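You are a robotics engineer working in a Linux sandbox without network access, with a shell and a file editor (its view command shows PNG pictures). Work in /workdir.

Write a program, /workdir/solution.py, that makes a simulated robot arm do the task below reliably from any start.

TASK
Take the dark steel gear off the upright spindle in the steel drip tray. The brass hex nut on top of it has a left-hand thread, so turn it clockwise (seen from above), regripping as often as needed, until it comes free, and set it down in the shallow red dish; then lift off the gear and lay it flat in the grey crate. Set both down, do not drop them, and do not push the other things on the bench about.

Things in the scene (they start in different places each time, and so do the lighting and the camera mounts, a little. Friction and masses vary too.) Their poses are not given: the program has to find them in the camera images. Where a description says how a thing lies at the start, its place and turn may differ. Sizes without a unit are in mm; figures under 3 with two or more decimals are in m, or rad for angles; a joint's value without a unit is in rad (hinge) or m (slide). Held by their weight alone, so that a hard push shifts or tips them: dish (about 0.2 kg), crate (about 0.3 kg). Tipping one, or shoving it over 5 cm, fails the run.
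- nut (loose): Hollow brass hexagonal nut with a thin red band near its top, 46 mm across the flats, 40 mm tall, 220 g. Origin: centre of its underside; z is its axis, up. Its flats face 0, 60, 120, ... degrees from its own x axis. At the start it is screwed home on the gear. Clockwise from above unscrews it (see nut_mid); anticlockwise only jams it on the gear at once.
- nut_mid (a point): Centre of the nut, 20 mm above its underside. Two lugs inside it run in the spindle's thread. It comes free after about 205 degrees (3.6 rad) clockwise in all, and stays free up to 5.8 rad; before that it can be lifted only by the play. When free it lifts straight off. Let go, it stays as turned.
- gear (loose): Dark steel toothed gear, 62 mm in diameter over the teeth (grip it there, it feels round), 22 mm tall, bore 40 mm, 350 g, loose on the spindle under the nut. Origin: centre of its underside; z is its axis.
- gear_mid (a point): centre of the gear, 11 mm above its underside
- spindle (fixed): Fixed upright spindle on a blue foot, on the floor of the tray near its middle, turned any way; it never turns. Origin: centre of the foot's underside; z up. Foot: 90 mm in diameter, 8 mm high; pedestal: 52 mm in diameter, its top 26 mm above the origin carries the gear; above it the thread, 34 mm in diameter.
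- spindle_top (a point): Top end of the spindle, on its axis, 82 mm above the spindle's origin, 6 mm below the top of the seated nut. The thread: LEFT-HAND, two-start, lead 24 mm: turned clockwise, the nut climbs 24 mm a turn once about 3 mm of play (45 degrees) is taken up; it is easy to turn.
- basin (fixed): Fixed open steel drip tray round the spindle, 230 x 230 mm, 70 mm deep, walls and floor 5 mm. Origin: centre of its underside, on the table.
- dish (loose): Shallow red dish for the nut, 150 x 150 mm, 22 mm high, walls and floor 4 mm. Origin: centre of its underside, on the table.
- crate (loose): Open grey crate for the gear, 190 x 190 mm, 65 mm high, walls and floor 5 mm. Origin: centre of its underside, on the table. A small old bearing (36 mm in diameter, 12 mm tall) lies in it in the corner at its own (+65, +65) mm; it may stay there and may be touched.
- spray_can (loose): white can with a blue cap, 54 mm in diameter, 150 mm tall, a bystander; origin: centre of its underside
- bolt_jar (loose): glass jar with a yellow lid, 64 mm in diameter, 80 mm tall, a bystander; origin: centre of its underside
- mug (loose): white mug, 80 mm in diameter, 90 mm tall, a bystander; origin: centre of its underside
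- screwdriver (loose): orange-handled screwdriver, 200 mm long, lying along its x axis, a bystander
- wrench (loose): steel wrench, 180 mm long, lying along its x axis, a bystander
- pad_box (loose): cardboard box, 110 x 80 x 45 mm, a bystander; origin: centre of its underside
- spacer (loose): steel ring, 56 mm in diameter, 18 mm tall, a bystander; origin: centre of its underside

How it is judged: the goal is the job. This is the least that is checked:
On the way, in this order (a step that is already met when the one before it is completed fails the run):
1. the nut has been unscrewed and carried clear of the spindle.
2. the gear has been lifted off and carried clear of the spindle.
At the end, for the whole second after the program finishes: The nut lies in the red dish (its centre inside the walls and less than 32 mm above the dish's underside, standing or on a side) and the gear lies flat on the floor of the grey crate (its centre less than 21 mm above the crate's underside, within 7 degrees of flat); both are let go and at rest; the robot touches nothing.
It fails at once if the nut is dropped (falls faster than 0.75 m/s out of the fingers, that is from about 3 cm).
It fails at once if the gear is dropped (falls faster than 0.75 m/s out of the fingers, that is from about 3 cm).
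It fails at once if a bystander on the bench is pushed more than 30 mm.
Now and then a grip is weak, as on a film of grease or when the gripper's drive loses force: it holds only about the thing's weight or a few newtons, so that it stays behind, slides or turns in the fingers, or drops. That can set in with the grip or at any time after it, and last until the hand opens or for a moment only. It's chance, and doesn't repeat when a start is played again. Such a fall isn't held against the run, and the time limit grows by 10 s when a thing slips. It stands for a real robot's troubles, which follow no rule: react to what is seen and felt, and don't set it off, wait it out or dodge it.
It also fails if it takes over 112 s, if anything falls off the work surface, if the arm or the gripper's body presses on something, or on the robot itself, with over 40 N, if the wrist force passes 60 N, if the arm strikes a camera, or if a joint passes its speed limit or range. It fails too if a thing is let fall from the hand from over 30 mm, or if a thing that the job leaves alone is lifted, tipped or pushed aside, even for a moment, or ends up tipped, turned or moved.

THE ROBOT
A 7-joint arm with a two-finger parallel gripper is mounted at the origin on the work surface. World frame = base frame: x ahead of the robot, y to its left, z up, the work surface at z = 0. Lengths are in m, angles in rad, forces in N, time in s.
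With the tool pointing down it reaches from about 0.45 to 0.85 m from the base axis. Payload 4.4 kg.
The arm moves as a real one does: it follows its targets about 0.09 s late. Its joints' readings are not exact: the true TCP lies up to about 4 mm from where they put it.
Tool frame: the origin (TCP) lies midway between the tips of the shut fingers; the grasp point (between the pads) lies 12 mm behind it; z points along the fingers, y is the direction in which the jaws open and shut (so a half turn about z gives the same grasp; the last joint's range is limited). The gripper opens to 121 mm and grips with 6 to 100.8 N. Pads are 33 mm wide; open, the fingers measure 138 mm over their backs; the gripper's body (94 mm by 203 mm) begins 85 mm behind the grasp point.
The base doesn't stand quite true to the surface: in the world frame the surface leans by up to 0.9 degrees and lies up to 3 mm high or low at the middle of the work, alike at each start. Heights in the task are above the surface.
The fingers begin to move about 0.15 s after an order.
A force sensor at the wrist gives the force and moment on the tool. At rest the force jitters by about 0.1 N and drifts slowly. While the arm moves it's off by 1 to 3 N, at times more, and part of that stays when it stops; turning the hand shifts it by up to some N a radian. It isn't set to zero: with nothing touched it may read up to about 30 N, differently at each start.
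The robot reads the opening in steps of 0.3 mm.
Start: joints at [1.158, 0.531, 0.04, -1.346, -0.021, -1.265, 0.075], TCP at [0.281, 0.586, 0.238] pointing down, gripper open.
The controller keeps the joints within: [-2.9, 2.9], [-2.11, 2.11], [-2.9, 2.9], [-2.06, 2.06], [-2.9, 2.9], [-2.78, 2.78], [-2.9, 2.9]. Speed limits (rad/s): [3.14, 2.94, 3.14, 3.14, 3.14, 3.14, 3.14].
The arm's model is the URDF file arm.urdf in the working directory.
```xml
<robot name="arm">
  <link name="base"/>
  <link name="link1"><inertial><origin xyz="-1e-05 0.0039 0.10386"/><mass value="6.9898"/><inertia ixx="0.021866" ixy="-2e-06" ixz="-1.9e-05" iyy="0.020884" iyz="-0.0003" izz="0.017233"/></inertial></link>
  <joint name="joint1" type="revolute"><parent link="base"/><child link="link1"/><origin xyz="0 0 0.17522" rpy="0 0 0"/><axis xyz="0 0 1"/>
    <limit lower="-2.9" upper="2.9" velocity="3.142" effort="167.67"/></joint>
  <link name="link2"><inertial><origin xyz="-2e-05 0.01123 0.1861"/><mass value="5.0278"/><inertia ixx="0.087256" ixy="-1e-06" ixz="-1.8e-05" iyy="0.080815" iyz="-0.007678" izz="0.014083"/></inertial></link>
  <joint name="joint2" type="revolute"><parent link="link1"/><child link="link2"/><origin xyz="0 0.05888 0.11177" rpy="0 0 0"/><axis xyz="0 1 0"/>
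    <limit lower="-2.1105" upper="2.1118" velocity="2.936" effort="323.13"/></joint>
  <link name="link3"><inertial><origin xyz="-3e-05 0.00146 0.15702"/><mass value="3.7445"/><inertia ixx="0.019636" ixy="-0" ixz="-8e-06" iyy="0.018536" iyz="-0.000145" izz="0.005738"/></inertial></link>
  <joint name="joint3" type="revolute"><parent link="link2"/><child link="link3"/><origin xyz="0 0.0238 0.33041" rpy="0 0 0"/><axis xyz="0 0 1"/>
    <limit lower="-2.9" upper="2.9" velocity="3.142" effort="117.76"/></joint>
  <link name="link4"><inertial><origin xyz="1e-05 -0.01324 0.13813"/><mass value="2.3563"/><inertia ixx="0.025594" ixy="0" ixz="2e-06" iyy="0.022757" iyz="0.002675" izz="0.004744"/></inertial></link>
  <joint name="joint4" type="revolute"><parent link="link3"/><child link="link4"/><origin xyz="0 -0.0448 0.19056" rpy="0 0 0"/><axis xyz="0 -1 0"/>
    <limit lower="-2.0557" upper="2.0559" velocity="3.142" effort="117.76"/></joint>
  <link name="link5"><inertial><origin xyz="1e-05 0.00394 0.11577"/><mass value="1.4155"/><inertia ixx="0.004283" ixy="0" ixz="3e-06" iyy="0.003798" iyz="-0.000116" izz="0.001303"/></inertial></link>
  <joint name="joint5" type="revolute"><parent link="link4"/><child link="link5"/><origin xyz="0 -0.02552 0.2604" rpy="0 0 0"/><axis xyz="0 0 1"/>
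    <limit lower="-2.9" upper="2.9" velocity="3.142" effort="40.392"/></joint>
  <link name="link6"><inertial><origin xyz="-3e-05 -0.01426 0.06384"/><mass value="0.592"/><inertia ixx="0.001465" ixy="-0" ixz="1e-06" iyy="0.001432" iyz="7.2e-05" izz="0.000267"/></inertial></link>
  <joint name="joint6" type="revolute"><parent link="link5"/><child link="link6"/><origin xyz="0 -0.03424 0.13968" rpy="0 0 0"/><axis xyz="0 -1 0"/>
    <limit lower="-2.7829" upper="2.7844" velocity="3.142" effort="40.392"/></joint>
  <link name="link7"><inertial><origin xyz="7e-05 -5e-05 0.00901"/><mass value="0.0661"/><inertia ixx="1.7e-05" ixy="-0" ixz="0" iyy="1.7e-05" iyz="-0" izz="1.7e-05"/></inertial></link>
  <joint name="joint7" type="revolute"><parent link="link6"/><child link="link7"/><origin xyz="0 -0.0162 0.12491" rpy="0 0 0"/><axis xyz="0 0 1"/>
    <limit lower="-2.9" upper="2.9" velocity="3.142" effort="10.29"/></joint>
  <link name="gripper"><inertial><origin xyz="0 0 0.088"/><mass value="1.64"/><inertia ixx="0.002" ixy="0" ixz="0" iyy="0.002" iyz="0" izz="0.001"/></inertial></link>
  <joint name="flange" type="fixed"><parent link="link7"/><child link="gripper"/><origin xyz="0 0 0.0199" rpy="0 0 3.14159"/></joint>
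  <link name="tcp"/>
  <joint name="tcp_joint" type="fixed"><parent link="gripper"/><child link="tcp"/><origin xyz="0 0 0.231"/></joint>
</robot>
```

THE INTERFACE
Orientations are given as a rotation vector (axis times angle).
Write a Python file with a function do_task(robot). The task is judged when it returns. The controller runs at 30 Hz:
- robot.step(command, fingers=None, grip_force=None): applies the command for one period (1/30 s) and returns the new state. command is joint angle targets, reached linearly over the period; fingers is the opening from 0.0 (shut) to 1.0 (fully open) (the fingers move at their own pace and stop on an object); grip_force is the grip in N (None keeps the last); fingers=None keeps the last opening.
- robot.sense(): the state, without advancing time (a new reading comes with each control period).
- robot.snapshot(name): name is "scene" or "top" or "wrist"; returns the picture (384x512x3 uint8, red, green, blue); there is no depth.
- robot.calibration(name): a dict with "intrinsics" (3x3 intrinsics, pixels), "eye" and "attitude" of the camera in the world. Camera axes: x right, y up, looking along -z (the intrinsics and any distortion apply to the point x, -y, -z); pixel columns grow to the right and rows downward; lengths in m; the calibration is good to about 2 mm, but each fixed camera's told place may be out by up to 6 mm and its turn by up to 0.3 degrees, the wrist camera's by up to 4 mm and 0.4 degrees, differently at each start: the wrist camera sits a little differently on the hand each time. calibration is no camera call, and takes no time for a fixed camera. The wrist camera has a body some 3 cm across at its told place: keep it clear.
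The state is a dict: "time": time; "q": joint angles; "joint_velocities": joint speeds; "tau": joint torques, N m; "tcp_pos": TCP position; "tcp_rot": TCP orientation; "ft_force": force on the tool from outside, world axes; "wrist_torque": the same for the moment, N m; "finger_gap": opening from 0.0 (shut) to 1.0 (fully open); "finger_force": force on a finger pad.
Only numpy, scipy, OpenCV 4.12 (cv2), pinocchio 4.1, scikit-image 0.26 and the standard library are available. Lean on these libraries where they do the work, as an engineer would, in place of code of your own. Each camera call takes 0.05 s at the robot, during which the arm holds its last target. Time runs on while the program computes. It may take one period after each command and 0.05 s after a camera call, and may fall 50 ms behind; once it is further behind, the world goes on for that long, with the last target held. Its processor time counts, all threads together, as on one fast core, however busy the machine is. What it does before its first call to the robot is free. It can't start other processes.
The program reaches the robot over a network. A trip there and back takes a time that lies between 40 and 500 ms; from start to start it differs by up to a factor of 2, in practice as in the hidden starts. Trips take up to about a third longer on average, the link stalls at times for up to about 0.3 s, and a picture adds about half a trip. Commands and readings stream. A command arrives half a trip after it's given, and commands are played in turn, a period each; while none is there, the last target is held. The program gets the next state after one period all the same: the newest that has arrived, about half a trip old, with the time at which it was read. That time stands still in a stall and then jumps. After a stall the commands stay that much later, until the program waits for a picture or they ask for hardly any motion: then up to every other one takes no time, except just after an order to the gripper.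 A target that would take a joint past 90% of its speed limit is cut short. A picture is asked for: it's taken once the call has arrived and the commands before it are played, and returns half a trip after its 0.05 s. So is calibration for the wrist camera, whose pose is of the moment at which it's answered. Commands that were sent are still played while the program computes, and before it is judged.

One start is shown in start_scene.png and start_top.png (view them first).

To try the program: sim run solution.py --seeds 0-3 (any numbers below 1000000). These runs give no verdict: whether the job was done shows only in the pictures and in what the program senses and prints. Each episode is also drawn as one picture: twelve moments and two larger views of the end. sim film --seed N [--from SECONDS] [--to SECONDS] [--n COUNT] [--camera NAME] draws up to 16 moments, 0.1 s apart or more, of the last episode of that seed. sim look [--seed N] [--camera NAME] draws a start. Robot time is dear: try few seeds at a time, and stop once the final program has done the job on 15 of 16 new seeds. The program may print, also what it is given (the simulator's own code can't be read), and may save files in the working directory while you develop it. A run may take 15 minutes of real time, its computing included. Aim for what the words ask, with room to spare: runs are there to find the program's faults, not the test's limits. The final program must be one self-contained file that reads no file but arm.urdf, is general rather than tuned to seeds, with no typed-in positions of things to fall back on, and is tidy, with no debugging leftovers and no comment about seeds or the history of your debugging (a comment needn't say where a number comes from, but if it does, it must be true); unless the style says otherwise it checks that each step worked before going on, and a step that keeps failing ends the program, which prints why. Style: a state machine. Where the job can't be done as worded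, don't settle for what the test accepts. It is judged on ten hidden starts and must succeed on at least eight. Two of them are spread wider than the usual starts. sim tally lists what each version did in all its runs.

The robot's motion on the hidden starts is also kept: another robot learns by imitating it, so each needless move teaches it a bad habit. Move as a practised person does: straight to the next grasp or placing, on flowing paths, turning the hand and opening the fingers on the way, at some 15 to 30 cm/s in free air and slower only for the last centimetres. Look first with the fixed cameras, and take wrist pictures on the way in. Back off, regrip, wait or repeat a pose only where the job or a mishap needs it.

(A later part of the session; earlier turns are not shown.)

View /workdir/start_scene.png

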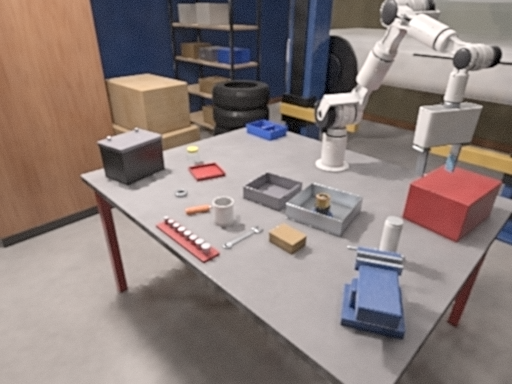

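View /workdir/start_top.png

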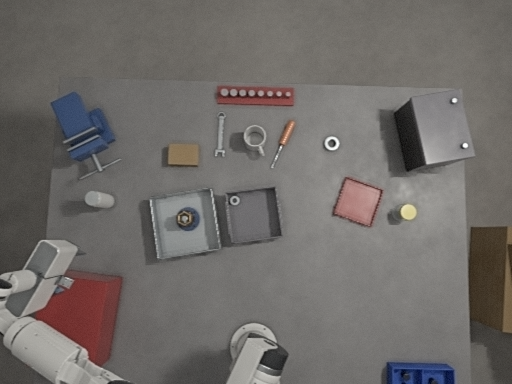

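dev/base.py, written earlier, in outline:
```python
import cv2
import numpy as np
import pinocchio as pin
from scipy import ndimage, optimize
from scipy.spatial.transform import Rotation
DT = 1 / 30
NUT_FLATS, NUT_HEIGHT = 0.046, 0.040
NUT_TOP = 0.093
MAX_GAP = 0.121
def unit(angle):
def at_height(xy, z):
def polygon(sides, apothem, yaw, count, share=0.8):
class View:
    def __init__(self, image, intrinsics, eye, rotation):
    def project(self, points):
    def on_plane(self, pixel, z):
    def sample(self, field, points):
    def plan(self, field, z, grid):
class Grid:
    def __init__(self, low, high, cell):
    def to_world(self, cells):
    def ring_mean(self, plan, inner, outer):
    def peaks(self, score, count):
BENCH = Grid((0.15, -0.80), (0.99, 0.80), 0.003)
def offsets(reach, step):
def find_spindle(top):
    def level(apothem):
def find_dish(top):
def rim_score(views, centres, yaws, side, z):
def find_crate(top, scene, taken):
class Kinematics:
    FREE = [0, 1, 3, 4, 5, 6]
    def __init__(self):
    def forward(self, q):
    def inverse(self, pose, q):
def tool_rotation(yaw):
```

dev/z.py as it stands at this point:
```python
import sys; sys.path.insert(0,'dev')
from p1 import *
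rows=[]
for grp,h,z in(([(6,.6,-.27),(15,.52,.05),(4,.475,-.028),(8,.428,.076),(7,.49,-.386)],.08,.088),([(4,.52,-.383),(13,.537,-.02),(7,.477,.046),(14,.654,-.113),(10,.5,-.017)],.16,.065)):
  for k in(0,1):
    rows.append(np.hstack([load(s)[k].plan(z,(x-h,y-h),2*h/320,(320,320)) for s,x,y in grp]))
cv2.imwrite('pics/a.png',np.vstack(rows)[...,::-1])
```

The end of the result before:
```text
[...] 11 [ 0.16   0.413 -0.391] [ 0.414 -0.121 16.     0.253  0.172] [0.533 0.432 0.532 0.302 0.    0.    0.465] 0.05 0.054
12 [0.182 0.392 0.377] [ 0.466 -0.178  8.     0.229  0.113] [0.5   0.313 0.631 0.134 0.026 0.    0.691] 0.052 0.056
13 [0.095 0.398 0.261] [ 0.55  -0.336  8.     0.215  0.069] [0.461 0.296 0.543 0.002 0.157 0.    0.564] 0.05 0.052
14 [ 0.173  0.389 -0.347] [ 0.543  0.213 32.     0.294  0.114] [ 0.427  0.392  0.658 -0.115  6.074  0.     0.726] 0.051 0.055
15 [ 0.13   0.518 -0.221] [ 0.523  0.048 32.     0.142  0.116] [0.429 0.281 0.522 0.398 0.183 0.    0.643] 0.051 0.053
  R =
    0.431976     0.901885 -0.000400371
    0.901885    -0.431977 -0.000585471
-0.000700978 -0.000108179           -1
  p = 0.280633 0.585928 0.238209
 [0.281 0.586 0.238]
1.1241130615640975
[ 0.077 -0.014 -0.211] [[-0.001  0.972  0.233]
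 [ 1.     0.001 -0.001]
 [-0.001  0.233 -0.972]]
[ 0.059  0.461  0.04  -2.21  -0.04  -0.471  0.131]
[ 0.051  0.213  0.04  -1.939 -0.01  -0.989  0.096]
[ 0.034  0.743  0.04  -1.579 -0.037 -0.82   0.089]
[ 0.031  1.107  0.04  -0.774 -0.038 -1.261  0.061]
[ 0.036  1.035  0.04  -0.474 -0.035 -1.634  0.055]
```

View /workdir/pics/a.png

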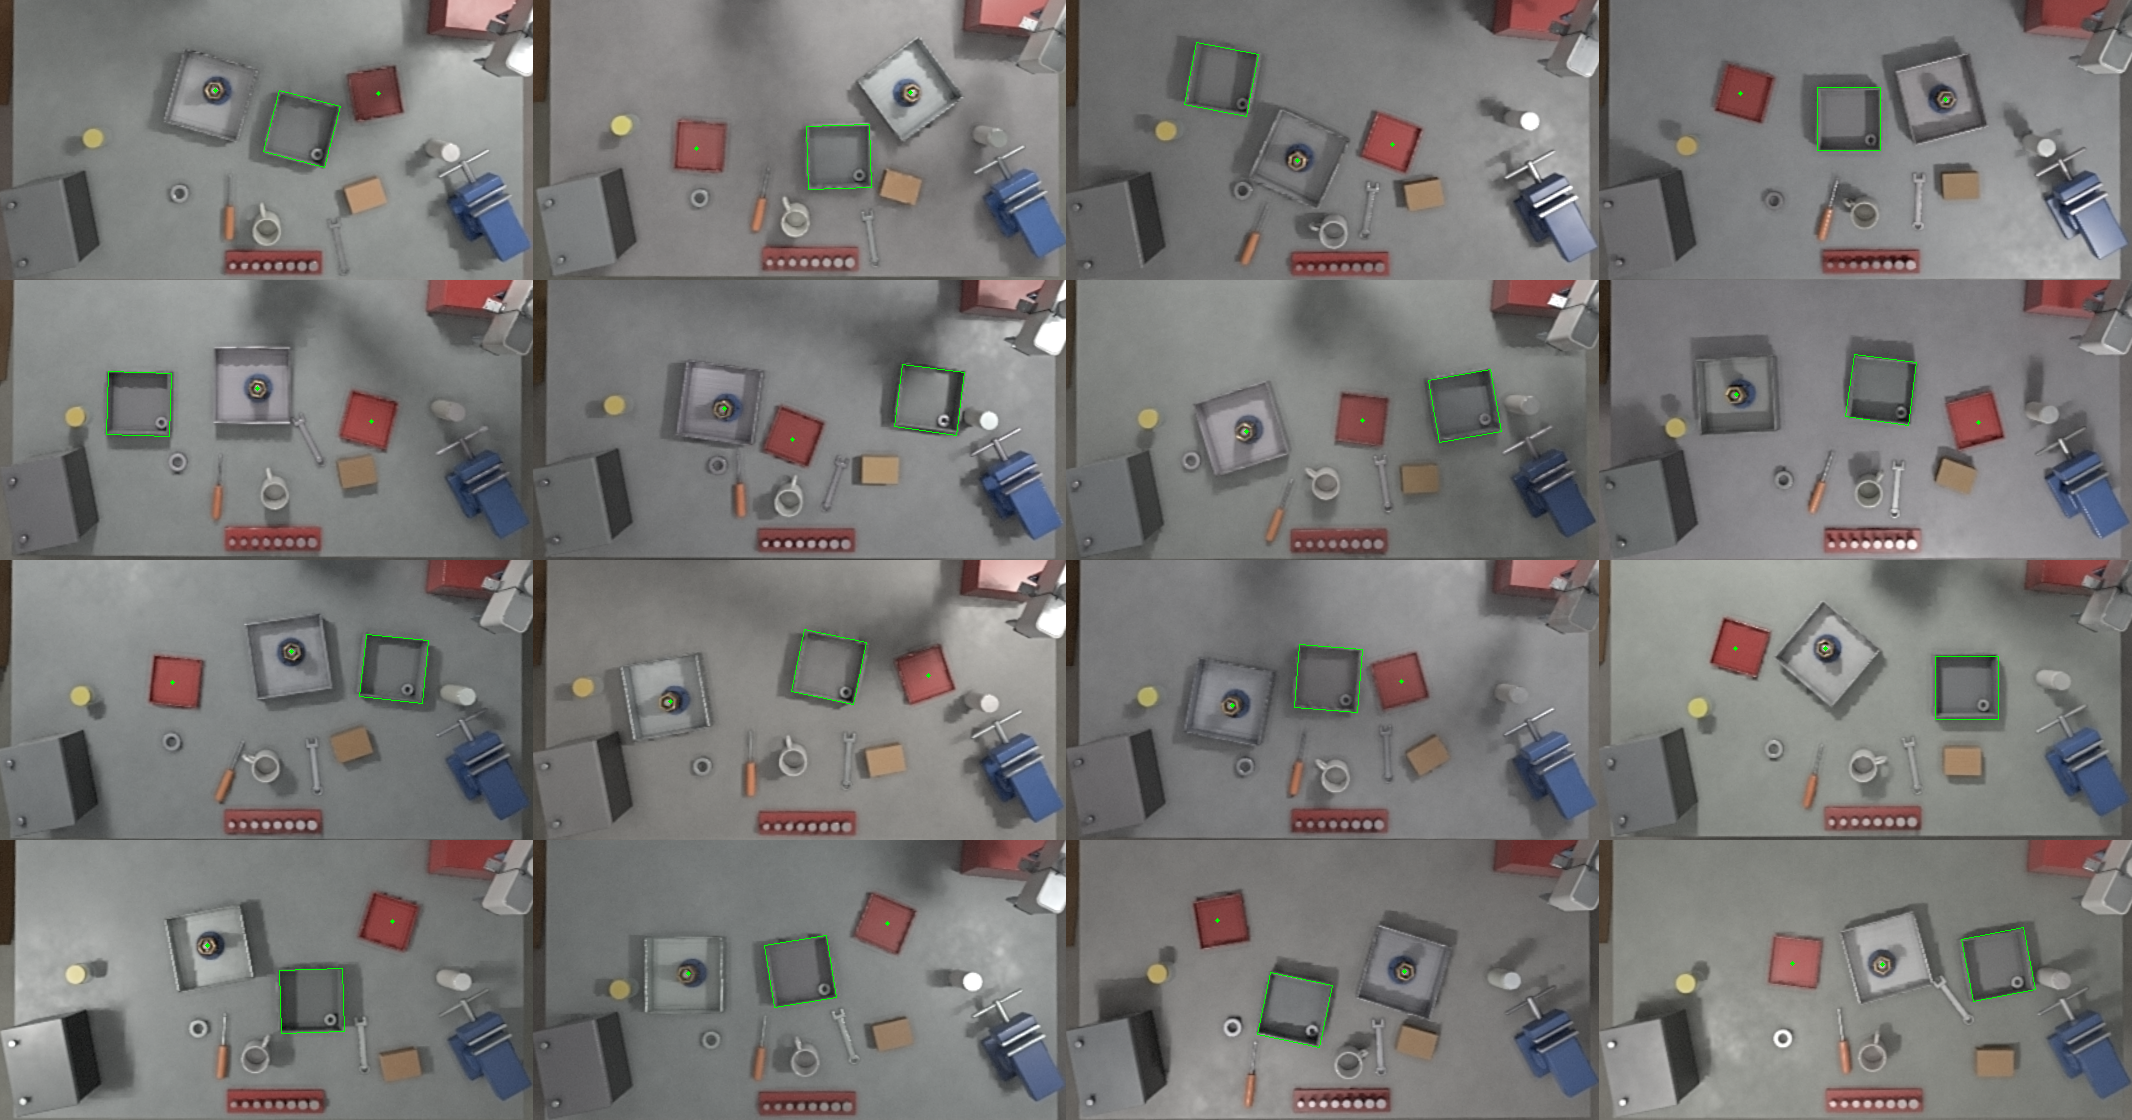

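```bash
cd /workdir; cat > dev/t2.py <<'E'
import sys; sys.path.insert(0,'dev')
from base import *
np.set_printoptions(precision=2,suppress=True,linewidth=200)
k=Kinematics();q0=k.inverse(np.r_[.5,.2,.2,.5],np.array([1.158, 0.531, 0.04, -1.346, -0.021, -1.265, 0.075]))
for r,z in((.48,.01),(.45,.01),(.43,.03),(.40,.03),(.38,.01),(.8,.01)):
  print(r,z)
  for sg in(1,-1):
    q=k.inverse(np.r_[r,0,z,0],q0)
    for i in range(0,13):
        q[2]=sg*i*.1;q=k.inverse(np.r_[r,0,z,0],q)
        if i%3==0: print('  ',q, 'elbow',k.data.oMi[4].translation)
E
python3 dev/t2.py
```

```text
0.48 0.01
   [ 0.08  0.55  0.   -2.05 -0.   -0.54  0.08] elbow [0.27 0.06 0.73]
   [-0.15  0.51  0.3  -2.14 -0.29 -0.53  0.37] elbow [ 0.27 -0.    0.73]
   [-0.38  0.51  0.6  -2.21 -0.54 -0.57  0.62] elbow [ 0.27 -0.06  0.73]
   [-0.6   0.54  0.9  -2.27 -0.73 -0.65  0.84] elbow [ 0.28 -0.12  0.72]
   [-0.8   0.63  1.2  -2.32 -0.89 -0.79  1.04] elbow [ 0.29 -0.2   0.68]
   [ 0.08  0.55  0.   -2.05 -0.   -0.54  0.08] elbow [0.27 0.06 0.73]
   [ 0.29  0.63 -0.3  -1.97  0.32 -0.59 -0.22] elbow [0.27 0.12 0.71]
   [ 0.47  0.76 -0.6  -1.89  0.65 -0.7  -0.52] elbow [0.28 0.19 0.68]
   [ 0.6   0.93 -0.9  -1.84  0.96 -0.88 -0.78] elbow [0.3  0.27 0.63]
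   [ 0.68  1.17 -1.2  -1.8   1.23 -1.14 -0.97] elbow [0.32 0.34 0.53]
0.45 0.01
   [ 0.08  0.52  0.   -2.13 -0.   -0.49  0.08] elbow [0.26 0.06 0.74]
   [-0.15  0.48  0.3  -2.21 -0.3  -0.49  0.38] elbow [0.26 0.   0.74]
   [-0.38  0.47  0.6  -2.29 -0.54 -0.52  0.65] elbow [ 0.26 -0.05  0.74]
   [-0.61  0.5   0.9  -2.35 -0.74 -0.59  0.87] elbow [ 0.26 -0.12  0.73]
   [-0.81  0.59  1.2  -2.39 -0.89 -0.73  1.07] elbow [ 0.27 -0.19  0.7 ]
   [ 0.08  0.52  0.   -2.13 -0.   -0.49  0.08] elbow [0.26 0.06 0.74]
   [ 0.3   0.6  -0.3  -2.04  0.33 -0.54 -0.23] elbow [0.26 0.12 0.72]
   [ 0.49  0.72 -0.6  -1.97  0.66 -0.65 -0.54] elbow [0.27 0.19 0.69]
   [ 0.62  0.9  -0.9  -1.91  0.97 -0.84 -0.81] elbow [0.28 0.27 0.64]
   [ 0.7   1.15 -1.2  -1.88  1.24 -1.12 -1.02] elbow [0.31 0.35 0.54]
0.43 0.03
   [ 0.09  0.46  0.   -2.17 -0.   -0.52  0.09] elbow [0.23 0.06 0.75]
   [-0.15  0.42  0.3  -2.25 -0.25 -0.51  0.34] elbow [0.23 0.01 0.76]
   [-0.38  0.4   0.6  -2.32 -0.45 -0.53  0.57] elbow [ 0.23 -0.04  0.76]
   [-0.61  0.42  0.9  -2.38 -0.62 -0.58  0.78] elbow [ 0.23 -0.1   0.75]
   [-0.82  0.49  1.2  -2.42 -0.77 -0.68  0.98] elbow [ 0.24 -0.16  0.73]
   [ 0.09  0.46  0.   -2.17 -0.   -0.52  0.09] elbow [0.23 0.06 0.75]
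   [ 0.31  0.54 -0.3  -2.09  0.29 -0.56 -0.2 ] elbow [0.23 0.12 0.74]
   [ 0.5   0.66 -0.6  -2.01  0.6  -0.65 -0.49] elbow [0.24 0.18 0.71]
   [ 0.65  0.84 -0.9  -1.95  0.91 -0.82 -0.78] elbow [0.26 0.26 0.66]
   [ 0.72  1.08 -1.2  -1.92  1.19 -1.09 -1.01] elbow [0.29 0.34 0.57]
0.4 0.03
   [ 0.1   0.43  0.   -2.24 -0.   -0.48  0.1 ] elbow [0.21 0.06 0.76]
   [-0.15  0.38  0.3  -2.32 -0.25 -0.47  0.36] elbow [0.21 0.01 0.77]
   [-0.38  0.37  0.6  -2.39 -0.45 -0.49  0.58] elbow [ 0.21 -0.04  0.76]
   [-0.61  0.38  0.9  -2.45 -0.61 -0.53  0.79] elbow [ 0.22 -0.08  0.76]
   [-0.82  0.43  1.2  -2.5  -0.74 -0.61  0.99] elbow [ 0.22 -0.14  0.74]
   [ 0.1   0.43  0.   -2.24 -0.   -0.48  0.1 ] elbow [0.21 0.06 0.76]
   [ 0.32  0.5  -0.3  -2.16  0.29 -0.52 -0.2 ] elbow [0.21 0.11 0.75]
   [ 0.52  0.62 -0.6  -2.08  0.61 -0.61 -0.51] elbow [0.22 0.18 0.72]
   [ 0.67  0.8  -0.9  -2.03  0.92 -0.78 -0.8 ] elbow [0.24 0.26 0.67]
   [ 0.75  1.05 -1.2  -1.99  1.19 -1.06 -1.05] elbow [0.27 0.34 0.58]
0.38 0.01
   [ 0.1   0.45  0.   -2.3  -0.   -0.39  0.1 ] elbow [0.22 0.06 0.76]
   [-0.14  0.41  0.3  -2.39 -0.32 -0.38  0.43] elbow [0.22 0.01 0.76]
   [-0.39  0.39  0.6  -2.47 -0.58 -0.41  0.72] elbow [ 0.22 -0.04  0.76]
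   [-0.62  0.41  0.9  -2.53 -0.76 -0.47  0.95] elbow [ 0.23 -0.09  0.75]
   [-0.82  0.47  1.2  -2.57 -0.89 -0.58  1.14] elbow [ 0.24 -0.16  0.73]
   [ 0.1   0.45  0.   -2.3  -0.   -0.39  0.1 ] elbow [0.22 0.06 0.76]
   [ 0.32  0.53 -0.3  -2.21  0.36 -0.44 -0.26] elbow [0.23 0.12 0.74]
   [ 0.52  0.65 -0.6  -2.14  0.7  -0.56 -0.61] elbow [0.23 0.19 0.72]
   [ 0.66  0.83 -0.9  -2.08  1.01 -0.75 -0.9 ] elbow [0.25 0.27 0.66]
   [ 0.75  1.09 -1.2  -2.05  1.27 -1.05 -1.13] elbow [0.28 0.35 0.56]
0.8 0.01
   [ 0.05  1.01  0.   -1.02 -0.   -1.11  0.05] elbow [0.44 0.06 0.56]
   [-0.09  0.97  0.3  -1.11 -0.28 -1.1   0.21] elbow [ 0.44 -0.    0.57]
   [-0.24  0.96  0.6  -1.19 -0.53 -1.14  0.37] elbow [ 0.44 -0.06  0.56]
   [-0.39  1.    0.9  -1.26 -0.78 -1.23  0.52] elbow [ 0.44 -0.13  0.54]
   [-0.52  1.1   1.2  -1.32 -1.01 -1.37  0.65] elbow [ 0.45 -0.18  0.49]
   [ 0.05  1.01  0.   -1.02 -0.   -1.11  0.05] elbow [0.44 0.06 0.56]
   [ 0.16  1.08 -0.3  -0.94  0.29 -1.15 -0.1 ] elbow [0.44 0.11 0.54]
   [ 0.24  1.18 -0.6  -0.88  0.59 -1.22 -0.24] elbow [0.45 0.16 0.51]
   [ 0.29  1.29 -0.9  -0.83  0.89 -1.32 -0.34] elbow [0.45 0.19 0.47]
   [ 0.31  1.4  -1.2  -0.8   1.19 -1.43 -0.43] elbow [0.46 0.22 0.42]
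```

```bash
cd /workdir; cat > dev/common.py <<'E'

import pickle
def fixed(robot,n):
    im=robot.snapshot(n);c=robot.calibration(n)
    return View(im,c['intrinsics'],c['eye'],Rotation.from_rotvec(c['attitude']).as_matrix())
class X:
    def __init__(s,robot):
        s.r=robot;s.k=Kinematics();s.s=robot.sense();s.q=s.s['q'].copy();T=s.k.forward(s.q)
        s.pose=np.r_[T.translation,np.arctan2(T.rotation[1,0],T.rotation[0,0]),s.q[2]];s.log=[];s.pics=[]
    def step(s,p,f=None,g=None):
        q=s.q.copy();q[2]=p[4];s.q=s.k.inverse(p,q);s.pose=p.copy()
        s.s=s.r.step(s.q,f,g);s.log.append((p.copy(),f,s.s))
    def move(s,legs,f=None,g=None,blend=.4):
        for p in trajectory(s.pose,legs,blend): s.step(p,f,g)
    def wait(s,n,f=None,g=None):
        for i in range(n): s.step(s.pose,f,g)
    def pic(s):
        im=s.r.snapshot('wrist');c=s.r.calibration('wrist');s.pics.append((im,c,s.r.sense(),s.pose.copy()))
    def ik(s,p):
        q=s.q.copy()
        for a in np.linspace(0,1,12):
            pp=s.pose+(p-s.pose)*a;q[2]=pp[4];q=s.k.inverse(pp,q)
        return q
def begin(robot):
    top=fixed(robot,'top');x=X(robot)
    xy,yaw,_,_=find_spindle(top)
    sw=np.interp(np.linalg.norm(xy),[.39,.41,.43,.45,.48,.5],[-1.3,-.95,-.65,-.42,-.12,.04])
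    p=np.r_[xy,.17,x.pose[3],sw];q=x.ik(p)
    lo=p[3]+q[6]+1.4
    p[3]=lo+(yaw+np.pi/2-lo)%(np.pi/3)
    return x,p,top
E
cat > dev/e1_.py <<'E'
def do_task(robot):
    x,p,top=begin(robot)
    x.move([(p,.28)],.66);x.wait(8);x.pic();print(x.q)
    for z in(.135,.11):
        p[2]=z;x.move([(p,.15)]);x.wait(8);x.pic()
    x.wait(25,0.38);x.pic()
    k=int(top.eye[0]*1e9);print(k)
    pickle.dump((x.pics,x.log),open('data/e1_%d.pkl'%k,'wb'))
E
cat dev/base.py dev/common.py dev/e1_.py > e1.py; sim run e1.py --seeds 0-2
```

```text
seed 0: ran (11.1 s, 0.06 s of it while the program computed)
  peaks (forces smoothed over 0.04 s; joint_speed as a share of its limit): {'wrist_N': 2.64, 'joint_speed': 0.3}
  printed:
    [ 0.08012908  0.36249459 -0.44658216 -1.89057019  0.19217936 -0.93036502
     -1.88775219]
    421874384
seed 1: ran (10.15 s, 0.07 s of it while the program computed)
  peaks (forces smoothed over 0.04 s; joint_speed as a share of its limit): {'wrist_N': 1.56, 'joint_speed': 0.6}
  printed:
    [ 0.70201785  0.39795843  0.04       -1.75647894 -0.01856827 -0.98752033
     -2.35756095]
    404212732
seed 2: ran (9.97 s, 0.07 s of it while the program computed)
  peaks (forces smoothed over 0.04 s; joint_speed as a share of its limit): {'wrist_N': 1.95, 'joint_speed': 0.26}
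  printed:
    [-0.13239691  0.55952184  0.04       -1.48181458 -0.02381006 -1.10073062
     -2.00756471]
    415602555
seed 0 drawn, picture: /workdir/pics/film_19_0.png
seed 1 drawn, picture: /workdir/pics/film_19_1.png
seed 2 drawn, picture: /workdir/pics/film_19_2.png
3 run
```

```bash
cd /workdir; cat > dev/z.py <<'E'
import pickle,glob,cv2,numpy as np
rows=[]
for f in sorted(glob.glob('data/e1_*')):
    P,L=pickle.load(open(f,'rb'))
    rows.append(np.hstack([cv2.resize(p[0][120:280,195:355],None,fx=3,fy=3,interpolation=cv2.INTER_CUBIC) for p in P]))
    print([(round(p[2]['finger_gap'],3),np.round(p[2]['tcp_pos']-p[3][:3],4)) for p in P])
    print([round(l[2]['finger_gap'],2) for l in L[:30]],[round(l[2]['finger_force'],1) for l in L[-25:]])
cv2.imwrite('pics/a.png',np.vstack(rows)[...,::-1])
E
python3 dev/z.py
```

View /workdir/pics/a.png

View /workdir/pics/film_19_0.png

```text
[(0.66, array([-0.0001,  0.0002,  0.0003])), (0.66, array([-0.0001, -0.    , -0.0001])), (0.66, array([-0.    , -0.0001, -0.    ])), (0.379, array([-0.    , -0.0001, -0.    ]))]
[1.0, 1.0, 1.0, 1.0, 1.0, 1.0, 1.0, 1.0, 1.0, 1.0, 1.0, 1.0, 1.0, 1.0, 1.0, 1.0, 0.98, 0.92, 0.87, 0.83, 0.8, 0.75, 0.71, 0.67, 0.67, 0.66, 0.66, 0.66, 0.66, 0.66] [0.0, 0.0, 0.0, 0.0, 0.0, 0.0, 0.0, 0.0, 0.0, 0.0, 0.0, 0.0, 0.0, 0.0, 0.0, 0.0, 0.0, 0.0, 0.0, 0.0, 0.0, 0.0, 0.0, 0.0, 0.0]
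[(0.66, array([0.0001, 0.0006, 0.0004])), (0.66, array([-0.0002,  0.0003, -0.0001])), (0.66, array([-0.0001,  0.    , -0.0001])), (0.379, array([-0.0001, -0.    , -0.    ]))]
[1.0, 1.0, 1.0, 1.0, 1.0, 1.0, 1.0, 1.0, 1.0, 1.0, 0.99, 0.96, 0.93, 0.88, 0.84, 0.8, 0.78, 0.75, 0.71, 0.67, 0.67, 0.66, 0.66, 0.66, 0.66, 0.66, 0.66, 0.66, 0.66, 0.66] [0.0, 0.0, 0.0, 0.0, 0.0, 0.0, 0.0, 0.0, 0.0, 0.0, 0.0, 0.0, 0.0, 0.0, 0.0, 0.0, 0.0, 0.0, 0.0, 0.0, 0.0, 0.0, 0.0, 0.0, 0.0]
[(0.66, array([0.0001, 0.0003, 0.0002])), (0.66, array([0.    , 0.    , 0.0001])), (0.66, array([-0.0002, -0.0001, -0.    ])), (0.379, array([-0.0002, -0.0001, -0.    ]))]
[1.0, 1.0, 1.0, 1.0, 1.0, 1.0, 1.0, 1.0, 1.0, 1.0, 1.0, 1.0, 1.0, 1.0, 0.98, 0.94, 0.86, 0.82, 0.78, 0.73, 0.7, 0.69, 0.68, 0.67, 0.67, 0.66, 0.66, 0.66, 0.66, 0.66] [0.0, 0.0, 0.0, 0.0, 0.0, 0.0, 0.0, 0.0, 0.0, 0.0, 0.0, 0.0, 0.0, 0.0, 0.0, 0.0, 0.0, 0.0, 0.0, 0.0, 0.0, 0.0, 0.0, 0.0, 0.0]
```

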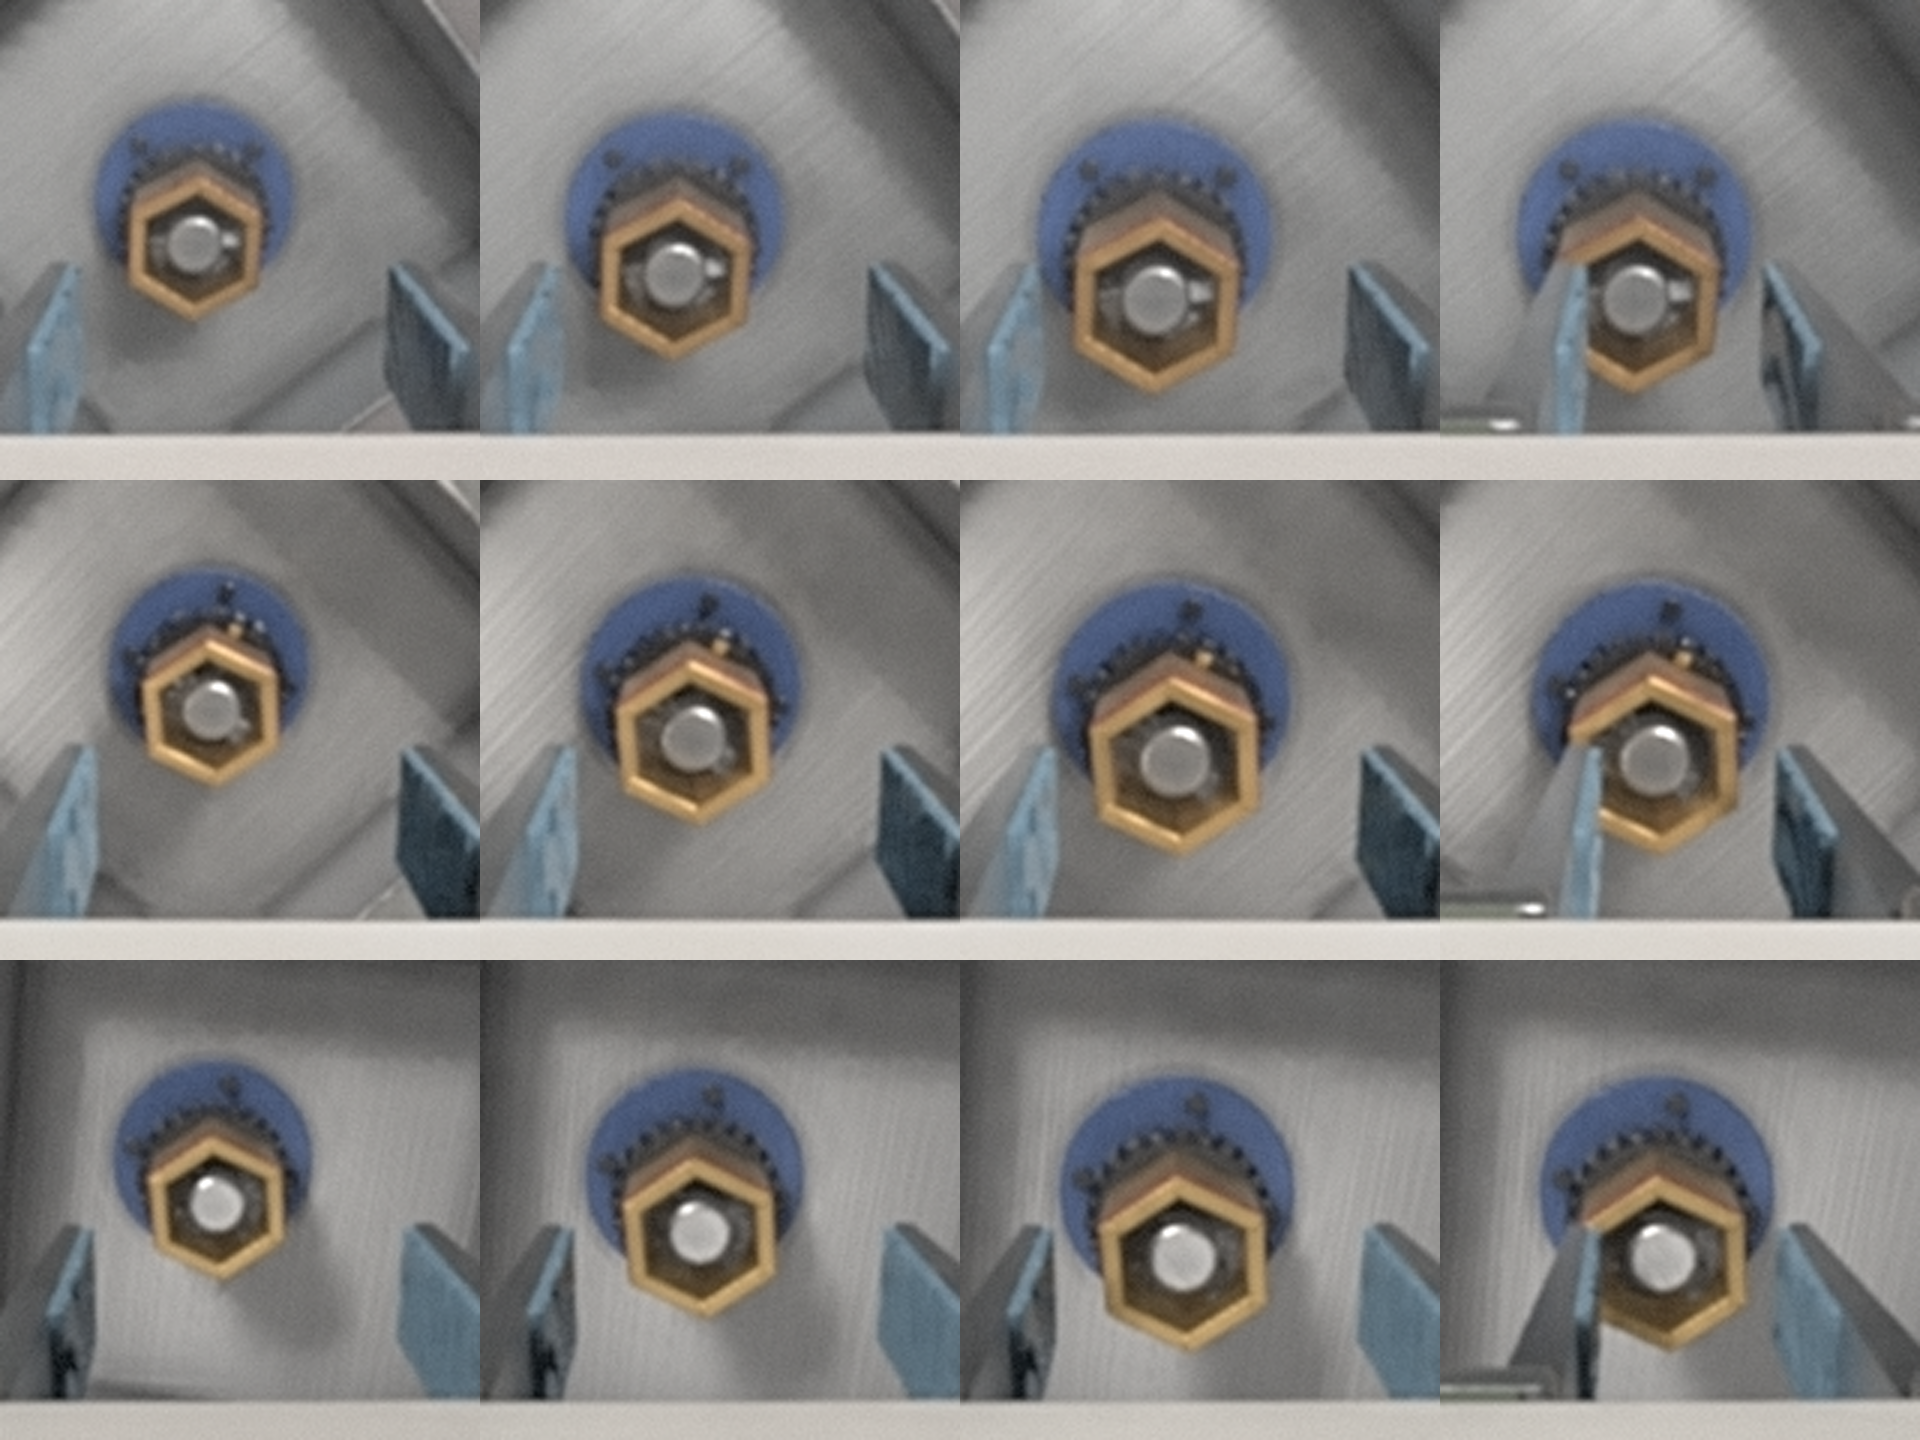

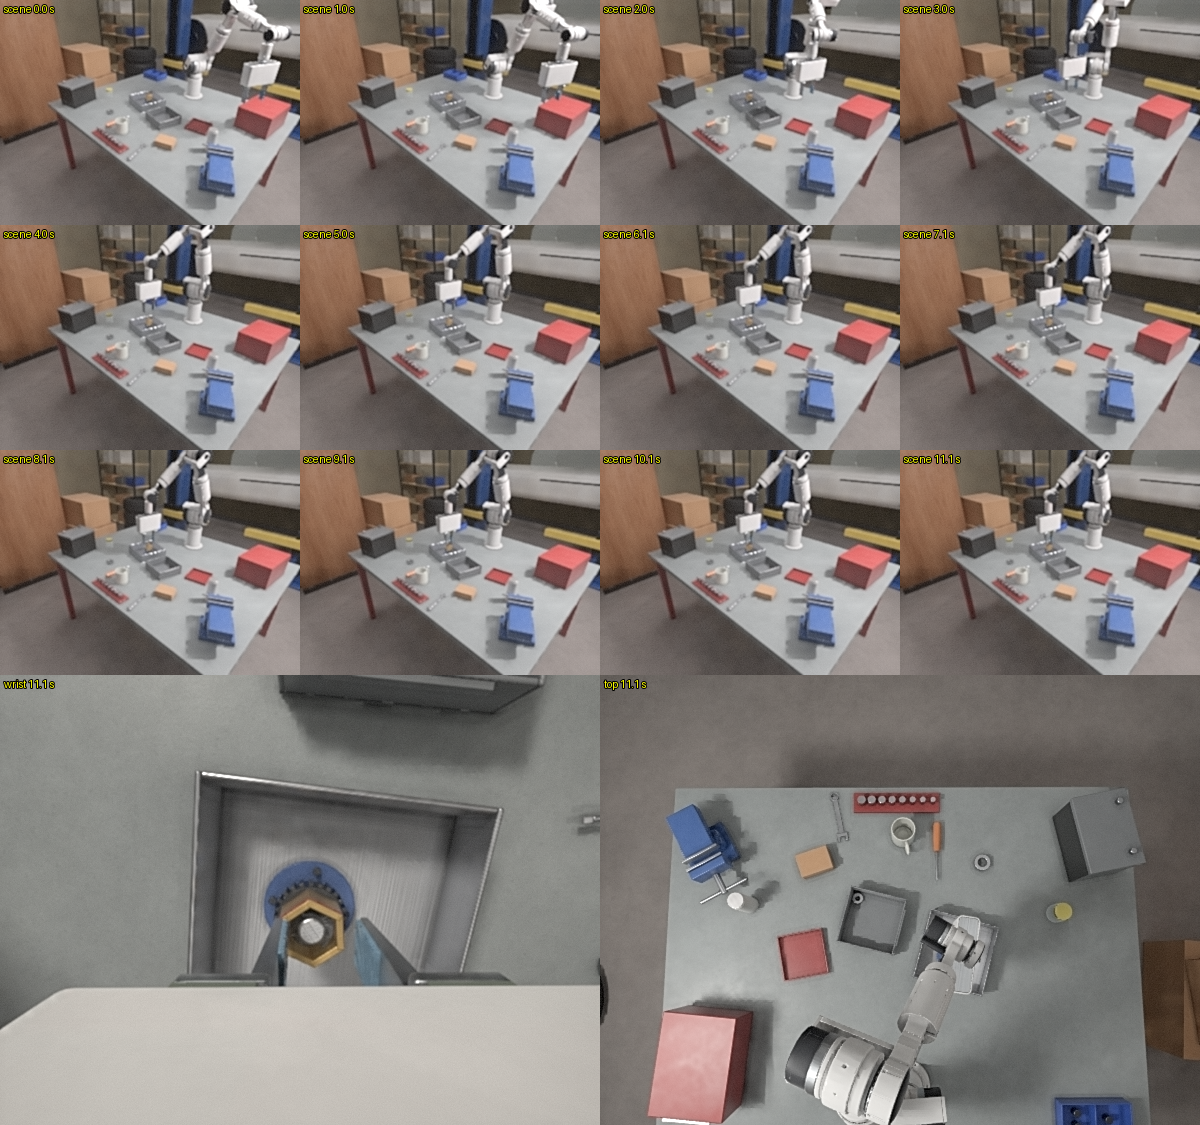

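```bash
cd /workdir; cat > dev/t3.py <<'E'
import sys,glob,pickle; sys.path.insert(0,'dev')
from base import *
np.set_printoptions(precision=2,suppress=True,linewidth=200)
k=Kinematics()
def edge(view,field,points,normals,reach,sign):
    d=np.arange(-reach,reach,.0001)
    prof=view.sample(field,points+d[:,None,None]*normals).mean(1)
    sl=ndimage.gaussian_filter1d(prof,4,order=1,mode='nearest')
    sl=sl*sign if sign else abs(sl)
    return d[sl.argmax()],sl.max()*10
for f in sorted(glob.glob('data/e1_*')):
    P,L=pickle.load(open(f,'rb'));print(f)
    for im,c,s,pose in P[:3]:
        T=k.forward(s['q']);R=T.rotation.T@Rotation.from_rotvec(c['attitude']).as_matrix();e=T.rotation.T@(c['eye']-T.translation)
        v=View(im,c['intrinsics'],e,R)
        b=[edge(v,v.grey,np.c_[np.full(40,.047),np.linspace(y-.015,y+.015,40),np.full(40,-.097)],np.array([1.,0,0]),.008,0) for y in(-.04,0,.04)]
        g=.66*.121/2
        p=[edge(v,v.warmth,np.c_[np.linspace(-.006,.008,20),np.full(20,sg*g),np.zeros(20)],np.array([0,sg,0.]),.007,-1) for sg in(1,-1)]
        print('eye',e*1e3,'body',np.array(b).T*[[1e3],[1]],'pads',np.array(p).T*[[1e3],[1]],sep=' ')
        e=e-[b[1][0],(p[0][0]-p[1][0])/2,0]
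        v=View(im,c['intrinsics'],T.translation+T.rotation@e,T.rotation@R)
        ctr=pose[:2].copy();yaw=pose[3]+np.pi/2
        cs=ctr+offsets(.012,.001);yaws=yaw+np.radians(np.arange(-12,13,3))
        lev=lambda a:v.sample(v.warmth+v.grey,at_height(cs[:,None,None,None]+polygon(6,a,yaws,3,.7)[0],NUT_TOP)).mean((2,3))
        fit=2*lev(.0205)-lev(.016)-lev(.025);i,j=np.unravel_index(fit.argmax(),fit.shape);ctr=cs[i];yaw=yaws[j]
        for a,fld,sg in((.018,v.log[...,0],1),(.023,v.warmth+v.grey,-1)):
            pts,n=polygon(6,a,yaw,12,.7)
            ee=np.array([edge(v,fld,at_height(pts[i]+ctr,NUT_TOP),at_height(n[i],0),.0025,sg)[0] for i in range(6)])
            sol=np.linalg.lstsq(np.c_[n[:,0],np.ones(6)],ee,rcond=None)[0]
            print('   ',(ctr+sol[:2])*1e3,(a+sol[2])*1e3,(ee[:3]+ee[3:])*500+a*1e3,np.degrees(yaw-pose[3]))
        ang=pose[3]+np.radians(np.arange(-90,91,10));n=unit(ang)
        ee=np.array([edge(v,v.warmth,at_height(ctr+.045*unit(a+np.linspace(-.08,.08,5)),.013),at_height(unit(a),0),.006,1)[0] for a in ang])
        sol=np.linalg.lstsq(np.c_[n,np.ones(len(n))],ee,rcond=None)[0];print('    foot',(ctr+sol[:2])*1e3,45+sol[2]*1e3)
E
python3 dev/t3.py
```

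```text
data/e1_404212732.pkl
eye [  76.72  -13.62 -211.35] body [[-4.4   2.3  -2.1 ]
 [ 0.02  0.09  0.07]] pads [[-1.3   3.  ]
 [ 0.03  0.05]]
    [433.22 321.81] 17.449999999999996 [17.75 17.2  17.4 ] 86.99999999999999
    [432.74 321.4 ] 23.066666666666663 [23.35 23.5  22.35] 86.99999999999999
    foot [433.79 321.42] 43.95997069933619
eye [  76.72  -13.61 -211.36] body [[-4.3  -1.6  -5.5 ]
 [ 0.03  0.09  0.08]] pads [[-1.5  -6.4 ]
 [ 0.04  0.11]]
    [429.56 317.8 ] 17.816666666666663 [18.05 17.75 17.65] 95.99999999999999
    [428.98 317.76] 23.13333333333333 [23.1 23.4 22.9] 95.99999999999999
    foot [430.23 316.53] 44.03631643179934
eye [  76.72  -13.61 -211.36] body [[-4.8  -1.8  -0.2 ]
 [ 0.03  0.09  0.03]] pads [[-1.3  -4.8 ]
 [ 0.04  0.19]]
    [429.5  318.08] 17.68333333333333 [17.95 17.55 17.55] 93.00000000000001
    [428.98 318.03] 23.099999999999994 [23.1 23.5 22.7] 93.00000000000001
    foot [429.76 317.29] 44.021432230318275
data/e1_415602555.pkl
eye [  76.72  -13.62 -211.36] body [[-4.5   6.6   4.  ]
 [ 0.04  0.1   0.05]] pads [[ 2.2  -1.5 ]
 [ 0.1   0.05]]
    [ 623.12 -113.74] 17.33333333333333 [17.45 17.   17.55] 96.00000000000001
    [ 623.   -113.48] 23.71666666666666 [24.   23.9  23.25] 96.00000000000001
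    foot [ 623.76 -114.21] 44.05564417827375
eye [  76.72  -13.62 -211.36] body [[-4.5   0.5   7.1 ]
 [ 0.04  0.11  0.07]] pads [[ 2.2  -1.5 ]
 [ 0.11  0.04]]
    [ 620.66 -108.75] 17.48333333333333 [17.6  17.15 17.7 ] 92.99999999999999
    [ 620.62 -108.4 ] 23.66666666666666 [23.95 23.85 23.2 ] 92.99999999999999
    foot [ 621.35 -108.81] 44.13504969464839
eye [  76.72  -13.62 -211.35] body [[-4.3  -2.2   4.8 ]
 [ 0.02  0.15  0.05]] pads [[ 2.2  -1.5 ]
 [ 0.1   0.05]]
    [ 619.65 -106.16] 17.48333333333333 [17.55 17.2  17.7 ] 92.99999999999999
    [ 619.4 -105.8] 23.499999999999993 [23.65 23.75 23.1 ] 92.99999999999999
    foot [ 620.31 -106.58] 44.410392935492794
data/e1_421874384.pkl
eye [  76.71  -13.62 -211.35] body [[-4.8   1.8   3.2 ]
 [ 0.03  0.13  0.01]] pads [[2.2  0.5 ]
 [0.08 0.06]]
    [ 413.86 -160.28] 17.33333333333333 [17.6  17.35 17.05] 96.00000000000001
    [ 414.05 -159.6 ] 23.283333333333328 [23.65 22.75 23.45] 96.00000000000001
    foot [ 414.06 -159.93] 43.85604585541125
eye [  76.72  -13.62 -211.35] body [[-4.8   1.3  -0.6 ]
 [ 0.03  0.12  0.01]] pads [[2.3  3.8 ]
 [0.08 0.04]]
    [ 415.18 -160.19] 17.48333333333333 [17.65 17.5  17.3 ] 92.99999999999999
    [ 415.49 -159.55] 23.16666666666666 [23.55 22.55 23.4 ] 92.99999999999999
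    foot [ 415.59 -159.58] 43.75726746949483
eye [  76.72  -13.62 -211.35] body [[-4.9  -1.7   3.8 ]
 [ 0.03  0.15  0.01]] pads [[2.3  0.7 ]
 [0.08 0.04]]
    [ 414.24 -157.11] 17.58333333333333 [17.8  17.6  17.35] 92.99999999999999
    [ 414.52 -156.41] 23.049999999999994 [23.25 22.5  23.4 ] 92.99999999999999
    foot [ 414.61 -156.6 ] 43.854209812142855
```

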